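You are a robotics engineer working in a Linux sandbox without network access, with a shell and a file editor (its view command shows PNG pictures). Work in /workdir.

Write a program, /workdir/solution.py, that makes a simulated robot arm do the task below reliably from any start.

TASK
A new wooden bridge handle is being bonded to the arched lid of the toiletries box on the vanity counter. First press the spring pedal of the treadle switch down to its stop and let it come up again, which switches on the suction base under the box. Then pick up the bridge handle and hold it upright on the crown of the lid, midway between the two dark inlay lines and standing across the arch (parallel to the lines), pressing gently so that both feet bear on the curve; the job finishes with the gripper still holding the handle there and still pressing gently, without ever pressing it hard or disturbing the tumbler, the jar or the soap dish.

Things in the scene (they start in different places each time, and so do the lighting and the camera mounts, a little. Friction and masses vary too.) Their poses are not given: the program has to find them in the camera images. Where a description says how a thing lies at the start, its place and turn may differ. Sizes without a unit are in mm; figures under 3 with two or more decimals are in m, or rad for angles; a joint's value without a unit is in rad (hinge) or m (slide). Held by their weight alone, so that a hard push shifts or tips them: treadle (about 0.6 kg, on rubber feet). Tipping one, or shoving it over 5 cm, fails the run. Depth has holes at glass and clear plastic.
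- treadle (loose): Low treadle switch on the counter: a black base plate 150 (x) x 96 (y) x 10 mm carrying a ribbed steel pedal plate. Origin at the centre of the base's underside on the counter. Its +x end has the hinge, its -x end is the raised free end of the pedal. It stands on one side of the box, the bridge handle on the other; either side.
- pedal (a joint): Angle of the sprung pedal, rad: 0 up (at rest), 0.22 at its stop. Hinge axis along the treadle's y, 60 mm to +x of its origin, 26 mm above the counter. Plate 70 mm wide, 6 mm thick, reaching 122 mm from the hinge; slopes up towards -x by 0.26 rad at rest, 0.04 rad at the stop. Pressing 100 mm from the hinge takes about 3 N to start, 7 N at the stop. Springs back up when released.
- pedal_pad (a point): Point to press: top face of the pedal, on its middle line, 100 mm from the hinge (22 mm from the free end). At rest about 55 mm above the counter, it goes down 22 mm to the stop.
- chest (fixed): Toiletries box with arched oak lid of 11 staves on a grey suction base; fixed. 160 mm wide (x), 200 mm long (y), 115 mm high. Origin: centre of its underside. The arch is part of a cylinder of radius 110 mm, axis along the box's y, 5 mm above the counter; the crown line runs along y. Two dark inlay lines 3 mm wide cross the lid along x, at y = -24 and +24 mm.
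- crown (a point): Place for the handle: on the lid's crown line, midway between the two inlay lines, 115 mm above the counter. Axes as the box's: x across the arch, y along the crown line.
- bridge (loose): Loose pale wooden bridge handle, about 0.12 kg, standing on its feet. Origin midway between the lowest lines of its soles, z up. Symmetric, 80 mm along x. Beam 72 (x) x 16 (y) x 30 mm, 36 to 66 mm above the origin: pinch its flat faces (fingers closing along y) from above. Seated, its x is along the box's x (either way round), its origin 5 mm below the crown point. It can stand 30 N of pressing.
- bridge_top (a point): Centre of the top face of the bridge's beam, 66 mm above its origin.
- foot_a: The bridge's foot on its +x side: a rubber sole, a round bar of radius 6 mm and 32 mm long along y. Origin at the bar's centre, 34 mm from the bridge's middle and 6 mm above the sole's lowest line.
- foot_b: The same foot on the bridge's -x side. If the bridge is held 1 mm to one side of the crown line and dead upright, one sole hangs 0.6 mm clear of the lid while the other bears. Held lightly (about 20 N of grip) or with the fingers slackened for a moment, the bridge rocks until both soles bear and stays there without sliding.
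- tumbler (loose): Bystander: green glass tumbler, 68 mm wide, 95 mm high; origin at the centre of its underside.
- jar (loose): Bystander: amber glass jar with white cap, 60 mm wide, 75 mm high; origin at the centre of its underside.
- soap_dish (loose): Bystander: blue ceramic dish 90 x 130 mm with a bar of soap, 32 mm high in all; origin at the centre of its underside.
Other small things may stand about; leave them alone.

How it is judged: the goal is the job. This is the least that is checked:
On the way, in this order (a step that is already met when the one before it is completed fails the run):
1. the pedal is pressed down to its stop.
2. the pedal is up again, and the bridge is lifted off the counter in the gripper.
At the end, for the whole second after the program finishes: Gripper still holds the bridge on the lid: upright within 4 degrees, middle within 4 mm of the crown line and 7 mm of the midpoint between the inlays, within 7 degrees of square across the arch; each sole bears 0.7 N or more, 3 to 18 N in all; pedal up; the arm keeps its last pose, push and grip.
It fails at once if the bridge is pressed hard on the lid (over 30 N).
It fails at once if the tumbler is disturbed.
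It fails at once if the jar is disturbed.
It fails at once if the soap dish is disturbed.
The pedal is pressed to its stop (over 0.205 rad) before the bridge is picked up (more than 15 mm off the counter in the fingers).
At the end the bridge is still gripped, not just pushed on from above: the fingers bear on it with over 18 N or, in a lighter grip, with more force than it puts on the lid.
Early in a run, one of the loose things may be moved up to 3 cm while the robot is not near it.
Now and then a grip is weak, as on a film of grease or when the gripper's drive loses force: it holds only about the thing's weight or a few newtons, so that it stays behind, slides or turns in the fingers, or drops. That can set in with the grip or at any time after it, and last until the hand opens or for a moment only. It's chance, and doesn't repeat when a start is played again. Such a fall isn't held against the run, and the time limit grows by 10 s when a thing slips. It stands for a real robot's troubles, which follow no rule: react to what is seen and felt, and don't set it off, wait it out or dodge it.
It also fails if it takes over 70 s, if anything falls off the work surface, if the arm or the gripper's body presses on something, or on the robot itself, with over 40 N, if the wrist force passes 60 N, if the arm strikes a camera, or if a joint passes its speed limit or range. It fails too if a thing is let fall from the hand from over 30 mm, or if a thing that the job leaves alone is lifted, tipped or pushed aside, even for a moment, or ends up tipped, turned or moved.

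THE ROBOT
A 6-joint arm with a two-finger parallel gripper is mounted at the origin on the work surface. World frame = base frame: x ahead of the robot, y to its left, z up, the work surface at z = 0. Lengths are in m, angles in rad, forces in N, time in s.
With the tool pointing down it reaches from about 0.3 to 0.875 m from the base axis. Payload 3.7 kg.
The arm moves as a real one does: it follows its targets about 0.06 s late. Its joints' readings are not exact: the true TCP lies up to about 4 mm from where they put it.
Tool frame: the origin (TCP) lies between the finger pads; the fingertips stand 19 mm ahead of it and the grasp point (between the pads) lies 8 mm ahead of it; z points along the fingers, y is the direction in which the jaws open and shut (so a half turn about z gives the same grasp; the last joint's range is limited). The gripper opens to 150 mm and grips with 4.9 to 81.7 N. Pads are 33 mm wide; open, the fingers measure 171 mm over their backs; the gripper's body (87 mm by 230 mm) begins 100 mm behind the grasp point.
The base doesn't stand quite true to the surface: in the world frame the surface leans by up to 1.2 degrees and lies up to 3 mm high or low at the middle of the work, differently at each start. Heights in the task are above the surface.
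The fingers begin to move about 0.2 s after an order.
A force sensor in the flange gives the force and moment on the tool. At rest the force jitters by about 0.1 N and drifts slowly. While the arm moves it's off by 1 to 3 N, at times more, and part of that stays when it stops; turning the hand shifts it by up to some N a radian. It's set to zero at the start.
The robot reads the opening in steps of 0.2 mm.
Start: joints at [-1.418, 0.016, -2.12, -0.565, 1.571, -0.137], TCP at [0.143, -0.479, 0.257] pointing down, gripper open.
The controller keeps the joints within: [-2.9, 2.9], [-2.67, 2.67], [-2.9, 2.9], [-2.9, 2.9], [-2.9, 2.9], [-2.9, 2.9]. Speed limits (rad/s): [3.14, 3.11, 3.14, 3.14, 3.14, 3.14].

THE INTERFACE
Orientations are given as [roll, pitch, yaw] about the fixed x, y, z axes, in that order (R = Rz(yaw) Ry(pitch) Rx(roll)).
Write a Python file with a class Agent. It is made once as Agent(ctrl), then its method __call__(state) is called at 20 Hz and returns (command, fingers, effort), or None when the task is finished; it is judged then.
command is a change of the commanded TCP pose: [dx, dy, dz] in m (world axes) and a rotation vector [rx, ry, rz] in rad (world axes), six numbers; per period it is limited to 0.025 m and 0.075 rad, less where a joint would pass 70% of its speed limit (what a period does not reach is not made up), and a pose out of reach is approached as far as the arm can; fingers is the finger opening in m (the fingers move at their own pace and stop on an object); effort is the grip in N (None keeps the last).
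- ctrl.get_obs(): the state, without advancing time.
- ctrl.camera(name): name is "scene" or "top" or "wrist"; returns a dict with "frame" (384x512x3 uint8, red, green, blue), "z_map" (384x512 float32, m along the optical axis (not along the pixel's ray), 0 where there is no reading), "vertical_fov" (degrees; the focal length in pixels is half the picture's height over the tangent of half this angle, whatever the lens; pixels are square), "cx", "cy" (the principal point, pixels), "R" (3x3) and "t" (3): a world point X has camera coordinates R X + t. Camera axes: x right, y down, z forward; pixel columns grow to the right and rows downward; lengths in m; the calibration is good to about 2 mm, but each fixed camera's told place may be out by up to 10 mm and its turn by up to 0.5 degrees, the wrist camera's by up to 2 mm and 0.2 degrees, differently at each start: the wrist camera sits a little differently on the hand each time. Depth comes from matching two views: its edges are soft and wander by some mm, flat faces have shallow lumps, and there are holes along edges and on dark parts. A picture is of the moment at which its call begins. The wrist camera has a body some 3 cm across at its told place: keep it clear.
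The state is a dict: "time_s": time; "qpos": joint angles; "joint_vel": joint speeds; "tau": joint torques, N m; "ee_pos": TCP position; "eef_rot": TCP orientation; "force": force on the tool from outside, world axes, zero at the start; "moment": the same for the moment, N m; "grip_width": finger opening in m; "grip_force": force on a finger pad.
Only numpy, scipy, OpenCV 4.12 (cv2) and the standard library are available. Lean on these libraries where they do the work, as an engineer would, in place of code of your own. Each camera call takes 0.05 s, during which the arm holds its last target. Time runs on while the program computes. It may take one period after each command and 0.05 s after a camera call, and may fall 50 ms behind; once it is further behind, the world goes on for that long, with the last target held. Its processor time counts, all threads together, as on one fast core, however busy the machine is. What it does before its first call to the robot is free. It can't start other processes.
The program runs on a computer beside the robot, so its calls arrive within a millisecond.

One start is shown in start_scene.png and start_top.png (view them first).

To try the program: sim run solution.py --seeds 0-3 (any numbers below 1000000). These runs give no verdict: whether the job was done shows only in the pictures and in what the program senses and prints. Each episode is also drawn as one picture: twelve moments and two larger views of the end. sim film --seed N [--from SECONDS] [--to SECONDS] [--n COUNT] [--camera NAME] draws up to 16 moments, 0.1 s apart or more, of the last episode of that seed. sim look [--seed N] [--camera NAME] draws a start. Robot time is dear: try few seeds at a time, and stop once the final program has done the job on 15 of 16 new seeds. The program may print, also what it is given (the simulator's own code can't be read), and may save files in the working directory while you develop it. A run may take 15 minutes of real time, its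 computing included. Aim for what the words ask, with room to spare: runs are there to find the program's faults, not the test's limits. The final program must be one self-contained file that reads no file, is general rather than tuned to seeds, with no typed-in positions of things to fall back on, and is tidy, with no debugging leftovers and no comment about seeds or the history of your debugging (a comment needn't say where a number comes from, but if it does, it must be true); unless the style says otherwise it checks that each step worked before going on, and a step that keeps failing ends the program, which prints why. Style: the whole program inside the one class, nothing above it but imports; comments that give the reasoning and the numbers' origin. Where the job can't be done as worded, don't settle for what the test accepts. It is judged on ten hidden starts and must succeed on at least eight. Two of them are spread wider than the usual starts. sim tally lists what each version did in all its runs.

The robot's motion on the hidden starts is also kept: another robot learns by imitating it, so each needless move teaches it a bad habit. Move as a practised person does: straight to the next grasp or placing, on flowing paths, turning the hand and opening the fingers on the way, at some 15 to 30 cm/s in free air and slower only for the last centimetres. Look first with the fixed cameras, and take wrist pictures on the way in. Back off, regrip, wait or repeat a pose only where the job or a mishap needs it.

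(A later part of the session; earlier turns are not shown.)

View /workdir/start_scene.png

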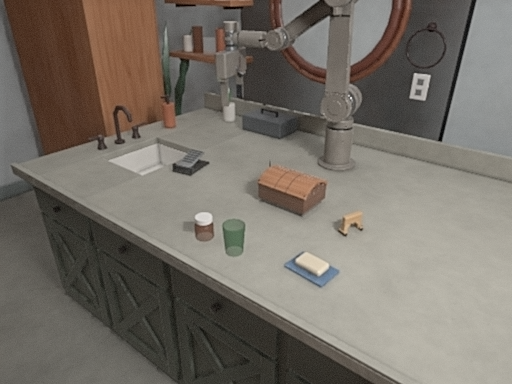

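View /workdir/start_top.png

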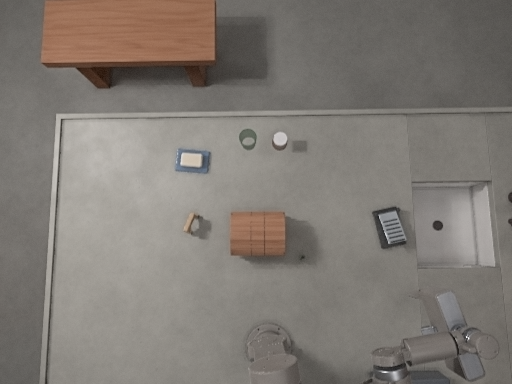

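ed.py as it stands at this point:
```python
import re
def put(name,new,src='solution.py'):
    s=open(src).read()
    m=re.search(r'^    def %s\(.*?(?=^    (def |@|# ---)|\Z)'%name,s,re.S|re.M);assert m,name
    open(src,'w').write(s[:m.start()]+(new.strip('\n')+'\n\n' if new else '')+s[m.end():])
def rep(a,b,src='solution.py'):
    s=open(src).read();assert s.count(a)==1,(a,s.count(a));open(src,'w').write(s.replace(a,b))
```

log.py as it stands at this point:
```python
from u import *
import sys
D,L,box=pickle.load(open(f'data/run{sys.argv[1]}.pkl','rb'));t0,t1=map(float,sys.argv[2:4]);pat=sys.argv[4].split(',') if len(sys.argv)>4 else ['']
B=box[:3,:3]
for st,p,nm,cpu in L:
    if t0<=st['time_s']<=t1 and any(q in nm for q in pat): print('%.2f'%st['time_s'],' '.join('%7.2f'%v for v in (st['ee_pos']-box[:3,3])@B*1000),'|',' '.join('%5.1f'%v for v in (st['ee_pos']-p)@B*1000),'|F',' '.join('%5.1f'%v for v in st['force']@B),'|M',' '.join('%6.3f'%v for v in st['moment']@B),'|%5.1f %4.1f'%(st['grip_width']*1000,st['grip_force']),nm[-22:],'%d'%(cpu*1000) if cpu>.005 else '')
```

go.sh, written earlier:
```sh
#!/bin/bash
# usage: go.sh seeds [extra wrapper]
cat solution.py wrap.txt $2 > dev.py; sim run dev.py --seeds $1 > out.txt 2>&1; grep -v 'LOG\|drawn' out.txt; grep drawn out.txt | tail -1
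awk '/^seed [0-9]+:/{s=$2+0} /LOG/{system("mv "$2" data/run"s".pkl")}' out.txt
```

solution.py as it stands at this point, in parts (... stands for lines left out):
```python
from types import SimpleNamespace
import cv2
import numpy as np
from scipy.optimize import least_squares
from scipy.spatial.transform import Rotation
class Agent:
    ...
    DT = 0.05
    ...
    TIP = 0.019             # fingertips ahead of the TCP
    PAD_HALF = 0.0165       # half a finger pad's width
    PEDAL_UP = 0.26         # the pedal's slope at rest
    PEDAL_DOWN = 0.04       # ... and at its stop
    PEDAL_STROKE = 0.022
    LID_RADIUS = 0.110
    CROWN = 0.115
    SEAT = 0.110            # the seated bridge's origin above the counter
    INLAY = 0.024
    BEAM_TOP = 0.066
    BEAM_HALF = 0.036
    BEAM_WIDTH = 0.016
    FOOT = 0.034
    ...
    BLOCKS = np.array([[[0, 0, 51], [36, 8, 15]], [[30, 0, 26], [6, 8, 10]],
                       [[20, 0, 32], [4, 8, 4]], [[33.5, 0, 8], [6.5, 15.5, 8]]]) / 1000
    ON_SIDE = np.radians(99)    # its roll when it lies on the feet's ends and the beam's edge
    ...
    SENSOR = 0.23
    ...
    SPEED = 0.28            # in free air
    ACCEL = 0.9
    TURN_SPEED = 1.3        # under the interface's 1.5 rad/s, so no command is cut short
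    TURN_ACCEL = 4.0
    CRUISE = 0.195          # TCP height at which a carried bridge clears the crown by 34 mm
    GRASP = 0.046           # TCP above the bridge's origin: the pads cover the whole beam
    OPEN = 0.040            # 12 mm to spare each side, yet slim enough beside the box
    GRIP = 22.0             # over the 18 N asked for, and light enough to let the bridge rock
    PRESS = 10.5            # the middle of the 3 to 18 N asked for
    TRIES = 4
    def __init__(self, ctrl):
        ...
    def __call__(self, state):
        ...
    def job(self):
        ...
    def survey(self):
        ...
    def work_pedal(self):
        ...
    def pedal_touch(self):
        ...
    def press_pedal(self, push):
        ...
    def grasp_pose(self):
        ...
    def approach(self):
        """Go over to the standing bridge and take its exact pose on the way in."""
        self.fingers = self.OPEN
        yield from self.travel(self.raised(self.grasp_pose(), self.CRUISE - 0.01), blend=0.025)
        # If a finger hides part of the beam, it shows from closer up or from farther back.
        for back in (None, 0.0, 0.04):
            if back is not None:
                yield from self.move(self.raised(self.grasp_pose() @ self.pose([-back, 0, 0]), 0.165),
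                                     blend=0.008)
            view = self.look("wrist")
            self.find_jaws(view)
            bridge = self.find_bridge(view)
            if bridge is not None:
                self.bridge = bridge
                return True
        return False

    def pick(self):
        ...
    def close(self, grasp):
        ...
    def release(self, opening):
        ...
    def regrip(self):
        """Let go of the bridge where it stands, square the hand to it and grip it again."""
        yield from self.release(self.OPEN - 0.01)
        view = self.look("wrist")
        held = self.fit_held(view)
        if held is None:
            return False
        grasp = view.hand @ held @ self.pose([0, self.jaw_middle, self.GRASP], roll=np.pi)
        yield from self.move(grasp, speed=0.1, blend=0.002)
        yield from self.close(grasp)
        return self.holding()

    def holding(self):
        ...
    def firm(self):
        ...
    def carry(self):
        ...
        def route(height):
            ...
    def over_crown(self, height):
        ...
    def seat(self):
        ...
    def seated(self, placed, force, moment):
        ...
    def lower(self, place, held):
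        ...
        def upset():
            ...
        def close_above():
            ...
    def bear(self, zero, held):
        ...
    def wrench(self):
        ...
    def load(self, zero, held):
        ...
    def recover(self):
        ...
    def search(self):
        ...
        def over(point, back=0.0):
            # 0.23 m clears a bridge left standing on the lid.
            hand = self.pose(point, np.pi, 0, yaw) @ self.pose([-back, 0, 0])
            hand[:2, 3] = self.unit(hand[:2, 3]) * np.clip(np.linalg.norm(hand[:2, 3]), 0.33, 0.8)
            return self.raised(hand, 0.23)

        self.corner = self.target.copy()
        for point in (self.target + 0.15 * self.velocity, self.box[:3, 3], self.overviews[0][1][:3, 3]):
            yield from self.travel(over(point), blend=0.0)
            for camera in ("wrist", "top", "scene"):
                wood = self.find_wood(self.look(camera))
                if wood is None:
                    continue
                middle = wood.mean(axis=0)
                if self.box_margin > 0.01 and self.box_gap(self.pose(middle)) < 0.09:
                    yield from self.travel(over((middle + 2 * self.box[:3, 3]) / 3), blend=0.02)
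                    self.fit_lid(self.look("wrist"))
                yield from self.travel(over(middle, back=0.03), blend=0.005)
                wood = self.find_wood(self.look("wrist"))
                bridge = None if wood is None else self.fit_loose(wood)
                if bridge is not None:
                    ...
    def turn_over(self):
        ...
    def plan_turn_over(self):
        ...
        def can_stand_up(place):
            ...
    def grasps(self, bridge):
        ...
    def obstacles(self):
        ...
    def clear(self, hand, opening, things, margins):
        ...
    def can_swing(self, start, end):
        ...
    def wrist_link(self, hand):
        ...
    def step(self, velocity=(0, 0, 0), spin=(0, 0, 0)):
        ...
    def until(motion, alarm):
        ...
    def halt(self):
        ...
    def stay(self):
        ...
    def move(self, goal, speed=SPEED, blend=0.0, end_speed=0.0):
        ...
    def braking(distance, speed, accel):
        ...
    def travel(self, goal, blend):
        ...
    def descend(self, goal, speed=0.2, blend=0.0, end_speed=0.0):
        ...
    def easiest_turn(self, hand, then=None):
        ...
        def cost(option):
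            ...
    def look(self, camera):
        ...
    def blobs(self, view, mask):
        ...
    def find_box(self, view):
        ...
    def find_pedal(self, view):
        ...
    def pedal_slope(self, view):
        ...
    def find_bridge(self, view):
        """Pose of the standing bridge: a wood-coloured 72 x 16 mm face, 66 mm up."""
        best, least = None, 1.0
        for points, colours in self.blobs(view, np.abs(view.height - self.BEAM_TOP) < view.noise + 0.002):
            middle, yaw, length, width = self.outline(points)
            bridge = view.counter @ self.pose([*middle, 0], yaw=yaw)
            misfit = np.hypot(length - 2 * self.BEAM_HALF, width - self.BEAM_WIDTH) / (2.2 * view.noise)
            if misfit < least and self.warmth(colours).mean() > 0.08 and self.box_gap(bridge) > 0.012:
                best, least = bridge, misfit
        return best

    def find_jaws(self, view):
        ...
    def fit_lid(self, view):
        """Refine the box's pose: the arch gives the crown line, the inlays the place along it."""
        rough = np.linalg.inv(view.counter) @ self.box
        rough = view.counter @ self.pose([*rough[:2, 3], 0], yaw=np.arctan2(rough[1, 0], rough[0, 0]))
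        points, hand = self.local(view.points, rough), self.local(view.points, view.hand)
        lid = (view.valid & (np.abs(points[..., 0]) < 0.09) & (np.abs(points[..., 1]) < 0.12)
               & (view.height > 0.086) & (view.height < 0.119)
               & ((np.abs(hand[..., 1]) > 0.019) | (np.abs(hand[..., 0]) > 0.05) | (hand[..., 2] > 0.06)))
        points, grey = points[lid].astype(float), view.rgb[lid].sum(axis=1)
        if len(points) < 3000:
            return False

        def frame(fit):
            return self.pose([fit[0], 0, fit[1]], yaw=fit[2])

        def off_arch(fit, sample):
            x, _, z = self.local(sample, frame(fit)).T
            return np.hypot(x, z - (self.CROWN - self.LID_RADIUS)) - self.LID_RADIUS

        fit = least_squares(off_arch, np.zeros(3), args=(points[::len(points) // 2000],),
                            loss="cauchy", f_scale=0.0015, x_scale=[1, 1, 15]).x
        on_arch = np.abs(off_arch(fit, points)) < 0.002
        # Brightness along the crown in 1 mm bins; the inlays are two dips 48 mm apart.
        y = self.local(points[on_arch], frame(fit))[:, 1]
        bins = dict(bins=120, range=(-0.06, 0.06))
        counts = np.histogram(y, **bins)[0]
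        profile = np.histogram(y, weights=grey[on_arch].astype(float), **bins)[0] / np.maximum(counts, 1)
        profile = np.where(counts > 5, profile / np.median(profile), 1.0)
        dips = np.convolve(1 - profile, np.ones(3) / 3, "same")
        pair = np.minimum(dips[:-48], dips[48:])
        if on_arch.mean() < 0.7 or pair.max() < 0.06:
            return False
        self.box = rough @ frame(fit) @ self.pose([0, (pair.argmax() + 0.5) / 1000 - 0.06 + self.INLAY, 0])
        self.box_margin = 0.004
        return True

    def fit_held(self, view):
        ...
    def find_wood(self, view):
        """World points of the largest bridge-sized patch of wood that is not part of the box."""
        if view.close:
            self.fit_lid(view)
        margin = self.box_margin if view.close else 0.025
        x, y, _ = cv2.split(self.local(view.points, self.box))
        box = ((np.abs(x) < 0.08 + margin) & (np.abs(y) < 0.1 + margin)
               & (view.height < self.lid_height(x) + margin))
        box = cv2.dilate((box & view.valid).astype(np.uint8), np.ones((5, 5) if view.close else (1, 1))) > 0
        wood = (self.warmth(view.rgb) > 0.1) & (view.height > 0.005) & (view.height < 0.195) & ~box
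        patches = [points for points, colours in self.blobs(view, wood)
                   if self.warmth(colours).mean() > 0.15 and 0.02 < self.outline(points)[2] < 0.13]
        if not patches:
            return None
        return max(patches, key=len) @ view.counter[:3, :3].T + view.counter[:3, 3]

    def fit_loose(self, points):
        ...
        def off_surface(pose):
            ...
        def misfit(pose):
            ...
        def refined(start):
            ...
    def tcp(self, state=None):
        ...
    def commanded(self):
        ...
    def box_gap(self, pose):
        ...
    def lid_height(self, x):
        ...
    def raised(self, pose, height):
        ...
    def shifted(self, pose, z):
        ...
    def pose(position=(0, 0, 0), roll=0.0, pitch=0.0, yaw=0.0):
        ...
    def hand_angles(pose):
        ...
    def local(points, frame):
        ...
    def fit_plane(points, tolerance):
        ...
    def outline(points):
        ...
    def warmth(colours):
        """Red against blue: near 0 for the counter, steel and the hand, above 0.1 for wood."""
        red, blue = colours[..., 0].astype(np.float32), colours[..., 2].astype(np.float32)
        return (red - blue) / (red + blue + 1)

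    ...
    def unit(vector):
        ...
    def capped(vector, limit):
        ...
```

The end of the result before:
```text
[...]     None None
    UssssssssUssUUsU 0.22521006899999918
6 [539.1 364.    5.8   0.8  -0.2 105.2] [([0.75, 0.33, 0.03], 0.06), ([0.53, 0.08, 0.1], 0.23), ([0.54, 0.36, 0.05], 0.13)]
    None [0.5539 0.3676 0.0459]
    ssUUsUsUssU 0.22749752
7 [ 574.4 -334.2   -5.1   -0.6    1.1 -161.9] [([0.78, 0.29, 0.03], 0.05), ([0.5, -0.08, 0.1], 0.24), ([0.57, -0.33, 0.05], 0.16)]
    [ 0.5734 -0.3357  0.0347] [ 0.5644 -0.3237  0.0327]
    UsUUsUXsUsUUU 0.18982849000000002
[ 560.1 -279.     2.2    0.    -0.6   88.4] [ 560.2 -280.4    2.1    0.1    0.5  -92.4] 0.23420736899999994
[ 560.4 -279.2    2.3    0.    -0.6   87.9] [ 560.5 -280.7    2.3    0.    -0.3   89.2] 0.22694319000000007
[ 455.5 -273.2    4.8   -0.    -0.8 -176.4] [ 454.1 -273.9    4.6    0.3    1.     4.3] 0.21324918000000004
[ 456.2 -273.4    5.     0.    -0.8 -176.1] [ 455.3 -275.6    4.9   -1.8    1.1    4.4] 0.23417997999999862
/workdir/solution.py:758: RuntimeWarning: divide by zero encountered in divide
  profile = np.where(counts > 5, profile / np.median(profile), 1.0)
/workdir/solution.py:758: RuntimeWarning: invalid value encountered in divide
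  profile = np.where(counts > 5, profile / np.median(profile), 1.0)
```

```bash
cd /workdir; cat > e4.py <<'E'
from ed import *
rep("self.warmth(view.rgb) > 0.1)","self.warmth(view.rgb) > 0.06)")
rep("self.warmth(colours).mean() > 0.15","self.warmth(colours).mean() > 0.095")
rep("self.warmth(colours).mean() > 0.08","self.warmth(colours).mean() > 0.06")
rep("near 0 for the counter, steel and the hand, above 0.1 for wood.","measured at about 0.05 for the soap, 0.15 for the bridge, 0.25 for the box.")
rep("profile / np.median(profile), 1.0)","profile / np.median(grey), 1.0)")
rep('''                wood = self.find_wood(self.look("wrist"))
                bridge = None if wood is None else self.fit_loose(wood)
''','''                view = self.look("wrist")
                bridge, wood = self.find_bridge(view), self.find_wood(view)
                if bridge is None and wood is not None:
                    bridge = self.fit_loose(wood)
''')
E
python3 e4.py; cat > hold.txt <<'E'
    def load(s,zero,held):
        s.zh=(zero,held); return super().load(zero,held)
    def job(s):
        yield from super().job()
        print('finished at',s.state['time_s'])
        W=[];F=[]
        for i in range(20):
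            yield s.step(); W.append(s.wrench()); f,m=s.load(*s.zh);F.append((f[2],-m[1]/f[2]*1000))
        print('hold Fz,cop',np.mean(F[:5],0).round(1),np.mean(F[-5:],0).round(1))
        for i in range(14): yield s.step([0,0,.004])
        Z=[]
        for i in range(12):
            yield s.step(); Z.append(s.wrench())
        f,m=s.load(s.wrench()-(np.mean(W[-10:],0)-np.mean(Z[3:],0)),s.zh[1]); print('by lift-off',f.round(1),'cop %.1f'%(-m[1]/f[2]*1000))
E
./go.sh 4-9 hold.txt
```

```text
seed 4: ran (19.35 s)
  peaks (forces smoothed over 0.04 s; joint_speed as a share of its limit): {'wrist_N': 19.13, 'joint_speed': 0.28}
  printed:
    Done: +0.1 mm across, +0.6 mm along, tilt 0.3 deg, turn +0.0 deg, soles 6.6 N and 3.3 N.
    finished at 15.75
    hold Fz,cop [9.5 2.1] [9.6 3.9]
    by lift-off [-5.2 -2.7  6.6] cop 3.7
seed 5: ran (16.6 s)
  peaks (forces smoothed over 0.04 s; joint_speed as a share of its limit): {'wrist_N': 18.17, 'joint_speed': 0.25}
  printed:
    Done: -0.0 mm across, -0.5 mm along, tilt 0.1 deg, turn +0.0 deg, soles 4.0 N and 5.2 N.
    finished at 13.0
    hold Fz,cop [9.3 1.5] [9.3 0.3]
    by lift-off [-3.5  0.5  9.3] cop 2.3
seed 6: ran (15.8 s)
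  peaks (forces smoothed over 0.04 s; joint_speed as a share of its limit): {'wrist_N': 17.03, 'joint_speed': 0.56}
  printed:
    Done: -0.0 mm across, +0.3 mm along, tilt 0.1 deg, turn +0.1 deg, soles 4.6 N and 4.9 N.
    finished at 12.2
    hold Fz,cop [9.6 1. ] [ 9.6 -5.1]
    by lift-off [-1.5  0.6  9.8] cop 3.3
seed 7: ran (16.6 s)
  peaks (forces smoothed over 0.04 s; joint_speed as a share of its limit): {'wrist_N': 18.28, 'joint_speed': 0.38}
  printed:
    Done: -0.1 mm across, +0.6 mm along, tilt 0.2 deg, turn +0.0 deg, soles 3.6 N and 6.7 N.
    finished at 13.0
    hold Fz,cop [10.2 -2.6] [10.2 -2.4]
    by lift-off [-3.3  0.3 10.6] cop -0.2
seed 8: ran (16.15 s)
  peaks (forces smoothed over 0.04 s; joint_speed as a share of its limit): {'wrist_N': 19.21, 'joint_speed': 0.38}
  printed:
    Done: -0.3 mm across, -0.9 mm along, tilt 0.1 deg, turn +0.0 deg, soles 4.7 N and 5.2 N.
    finished at 12.55
    hold Fz,cop [ 9.9 -8. ] [ 9.8 -9.7]
    by lift-off [-3.   1.3 10. ] cop -2.4
seed 9: ran (15.95 s)
  peaks (forces smoothed over 0.04 s; joint_speed as a share of its limit): {'wrist_N': 16.41, 'joint_speed': 0.45}
  printed:
    Done: -0.2 mm across, -0.9 mm along, tilt 0.1 deg, turn -0.0 deg, soles 4.2 N and 5.4 N.
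    finished at 12.35
    hold Fz,cop [ 9.3 -4.4] [ 9.4 -1.6]
    by lift-off [-3.4  2.4  8.1] cop -1.8
6 run
seed 9 drawn, picture: /workdir/pics/film_21_9.png
```

```bash
cd /workdir; python3 log.py 4 11.5 70 | awk 'NR%3==0' | cut -c1-125; cat > ph.py <<'E'
import pickle,sys,itertools
for s in sys.argv[1:]:
    L=pickle.load(open(f'data/run{s}.pkl','rb'))[1]
    print(s,' '.join('%s@%.1f'%(k,next(g)[0]['time_s']) for k,g in itertools.groupby(L,key=lambda l:'/'.join([x for x in l[2].split('/') if x not in('job','move','until','route','<genexpr>')][-2:]))))
E
python3 ph.py 4 5 6
```

View /workdir/pics/film_21_4.png

```text
11.60   20.90 -160.50  185.16 |   5.8 -29.4   2.0 |F   3.5  -0.4  -2.2 |M  0.013 -0.136  0.031 | 15.8 22.0 job/carry/until 
11.75   13.28 -119.14  185.64 |   5.5 -29.4   2.5 |F   4.0   0.5  -1.7 |M  0.001 -0.137  0.046 | 15.8 22.0 job/carry/until 
11.90    6.31  -77.71  186.42 |   5.9 -29.3   3.3 |F   3.4  -2.1   0.1 |M  0.006 -0.123  0.020 | 15.8 22.0 job/carry/until 
12.05   -0.84  -37.49  186.35 |   4.6 -21.4   3.2 |F   3.9  -0.7  -0.8 |M  0.081 -0.116  0.048 | 15.8 22.0 job/carry/until 
12.25   -3.54   -9.96  184.35 |  -3.3  -7.9   9.2 |F   3.2   0.4  -0.5 |M -0.019 -0.057  0.015 | 15.8 22.0 job/seat/lower/unt
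12.40    1.23   -1.91  173.06 |   0.7  -1.1   8.9 |F   4.7  -0.2  -0.6 |M  0.064 -0.135  0.031 | 15.8 22.0 job/seat/lower/unt
12.55    0.76   -2.02  161.77 |   0.1  -1.4   0.9 |F   4.3  -0.1  -1.9 |M  0.004 -0.104  0.029 | 15.8 22.0 job/seat/lower 
12.70    0.92   -1.61  160.71 |   0.3  -1.4   0.9 |F   3.6  -0.2  -0.2 |M  0.016 -0.103  0.029 | 15.8 22.0 job/seat/lower 
12.85    1.33   -0.75  160.96 |   0.9  -0.6   2.4 |F   3.8  -0.4  -0.4 |M  0.012 -0.132  0.034 | 15.8 22.0 job/seat/lower 
13.00    0.94   -0.59  159.41 |   0.6  -0.4   1.7 |F   4.0  -0.1  -0.3 |M  0.027 -0.105  0.040 | 15.8 22.0 job/seat/lower 
13.15    0.62   -0.62  158.32 |   0.3  -0.4   1.2 |F   3.8  -0.2  -0.6 |M  0.004 -0.117  0.023 | 15.8 22.0 job/seat/lower 
13.30    0.67   -0.62  157.76 |   0.4  -0.4   1.3 |F   3.8   0.1   0.0 |M  0.001 -0.110  0.033 | 15.8 22.0 job/seat/lower 
13.45    0.64   -0.64  157.09 |   0.3  -0.4   1.2 |F   4.0   0.0   0.5 |M  0.002 -0.111  0.027 | 15.8 22.0 job/seat/lower 
13.60    0.79   -0.61  156.90 |   0.5  -0.3   1.5 |F   2.0  -0.9   4.4 |M -0.229  0.504  0.078 | 15.8 22.0 job/seat/bear 
13.75    0.89   -0.56  156.83 |   0.6  -0.2   1.6 |F   1.3  -1.7   6.6 |M -0.418  0.838  0.079 | 15.8 22.0 job/seat/bear 
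13.90    0.92   -0.53  156.79 |   0.7  -0.1   1.8 |F   1.3  -1.7   7.2 |M -0.490  0.715  0.072 | 15.8 22.0 job/seat/bear 
14.05    0.95   -0.49  156.79 |   0.7   0.1   1.9 |F   1.8  -2.3   7.6 |M -0.588  0.612  0.063 | 15.8 22.0 job/seat/bear 
14.20    0.96   -0.50  156.77 |   0.8   0.2   2.1 |F   1.7  -2.7   8.1 |M -0.567  0.546  0.045 | 15.8 22.0 job/seat/bear 
14.35    0.99   -0.53  156.76 |   0.9   0.3   2.2 |F   1.9  -1.8   8.1 |M -0.487  0.509  0.044 | 15.8 22.0 job/seat/bear 
14.50    1.00   -0.56  156.76 |   1.0   0.4   2.3 |F   1.7  -1.8   8.4 |M -0.425  0.470  0.038 | 15.8 22.0 job/seat/bear 
14.65    1.01   -0.56  156.76 |   1.1   0.5   2.4 |F   1.5  -1.6   8.5 |M -0.400  0.509  0.045 | 15.8 22.0 job/seat/bear 
14.80    1.01   -0.56  156.77 |   1.2   0.6   2.6 |F   1.8  -1.4   8.5 |M -0.405  0.548  0.028 | 15.8 22.0 job/seat/bear 
14.95    1.00   -0.60  156.74 |   1.3   0.6   2.6 |F   2.1  -1.2   9.5 |M -0.315  0.408  0.023 | 15.8 22.0 job/seat/bear 
15.10    1.00   -0.62  156.74 |   1.3   0.7   2.7 |F   2.7  -1.0   9.7 |M -0.241  0.261  0.029 | 15.8 22.0 job/seat/bear 
15.25    0.99   -0.64  156.76 |   1.3   0.7   2.8 |F   3.5  -0.5   8.1 |M -0.118 -0.005  0.027 | 15.8 22.0 job/seat/bear 
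15.40    1.02   -0.63  156.76 |   1.4   0.8   2.9 |F   2.8  -1.0   9.3 |M -0.164  0.202  0.024 | 15.8 22.0 job/seat/bear 
15.55    1.03   -0.64  156.76 |   1.5   0.8   3.0 |F   2.3  -0.8   9.4 |M -0.160  0.242  0.020 | 15.8 22.0 job/seat/bear 
15.75    1.03   -0.65  156.74 |   1.5   0.8   2.9 |F   2.1  -0.5   9.7 |M -0.183  0.252  0.033 | 15.8 22.0  
15.90    1.02   -0.63  156.73 |   1.5   0.8   2.9 |F   2.5  -0.8   9.4 |M -0.173  0.232  0.022 | 15.8 22.0  
16.05    1.03   -0.64  156.74 |   1.5   0.8   3.0 |F   2.3  -0.8   9.3 |M -0.175  0.254  0.012 | 15.8 22.0  
16.20    1.03   -0.65  156.72 |   1.5   0.8   2.9 |F   2.2  -0.9   9.3 |M -0.178  0.235  0.023 | 15.8 22.0  
16.35    1.03   -0.63  156.75 |   1.5   0.8   3.0 |F   2.4  -1.0   9.3 |M -0.164  0.253  0.020 | 15.8 22.0  
16.50    1.03   -0.64  156.74 |   1.5   0.8   3.0 |F   2.4  -0.4   9.5 |M -0.165  0.254  0.011 | 15.8 22.0  
16.65    1.03   -0.64  156.74 |   1.5   0.8   3.0 |F   2.4  -0.7   9.3 |M -0.174  0.245  0.020 | 15.8 22.0  
16.80    1.03   -0.64  156.74 |   1.5   0.8   2.5 |F   2.4  -0.9   9.3 |M -0.175  0.256  0.032 | 15.8 22.0  
16.95    1.04   -0.64  156.76 |   1.5   0.8   2.0 |F   2.3  -0.7   9.5 |M -0.169  0.258  0.035 | 15.8 22.0  
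17.10    0.98   -0.66  156.76 |   1.5   0.8   1.4 |F   5.3   0.0   7.2 |M  0.066 -0.540  0.036 | 15.8 22.0  
17.25    0.79   -0.74  156.81 |   1.3   0.7   0.8 |F   8.3   1.1   4.4 |M  0.382 -1.277  0.031 | 15.8 22.0  
17.40    0.26   -1.24  157.03 |   0.8   0.2   0.4 |F   8.3   1.5   3.7 |M  0.405 -1.370  0.046 | 15.8 22.0  
17.55   -0.17   -1.68  157.26 |   0.4  -0.2   0.7 |F   7.9   1.7   2.5 |M  0.385 -1.203  0.049 | 15.8 22.0  
17.70   -0.20   -1.75  157.29 |   0.3  -0.3   0.7 |F   7.7   2.1   2.7 |M  0.465 -1.222  0.054 | 15.8 22.0  
17.85   -0.25   -1.81  157.29 |   0.3  -0.3   0.7 |F   7.3   2.0   2.9 |M  0.444 -1.143  0.049 | 15.8 22.0  
18.00   -0.26   -1.84  157.31 |   0.3  -0.4   0.7 |F   7.3   1.8   2.9 |M  0.444 -1.134  0.046 | 15.8 22.0  
4 work_pedal/travel@0.0 press_pedal/descend@3.5 work_pedal/press_pedal@4.2 work_pedal@5.1 approach/travel@5.6 pick/descend@8.7 pick/close@9.6 pick@9.9 carry@10.2 seat/lower@12.1 seat/bear@13.5 seat@15.7 @15.8
5 work_pedal/travel@0.0 press_pedal/descend@1.4 work_pedal/press_pedal@2.1 work_pedal@3.0 approach/travel@3.5 approach@6.6 pick/descend@6.9 pick/close@7.7 pick@8.1 carry@8.3 seat/lower@10.4 seat/bear@11.9 seat@12.9 @13.0
6 work_pedal/travel@0.0 press_pedal/descend@1.6 work_pedal/press_pedal@2.4 work_pedal@3.5 approach/travel@4.0 pick/descend@6.5 pick/close@7.3 pick@7.8 carry@8.0 seat/lower@9.4 seat/bear@10.9 seat@12.1 @12.2
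```

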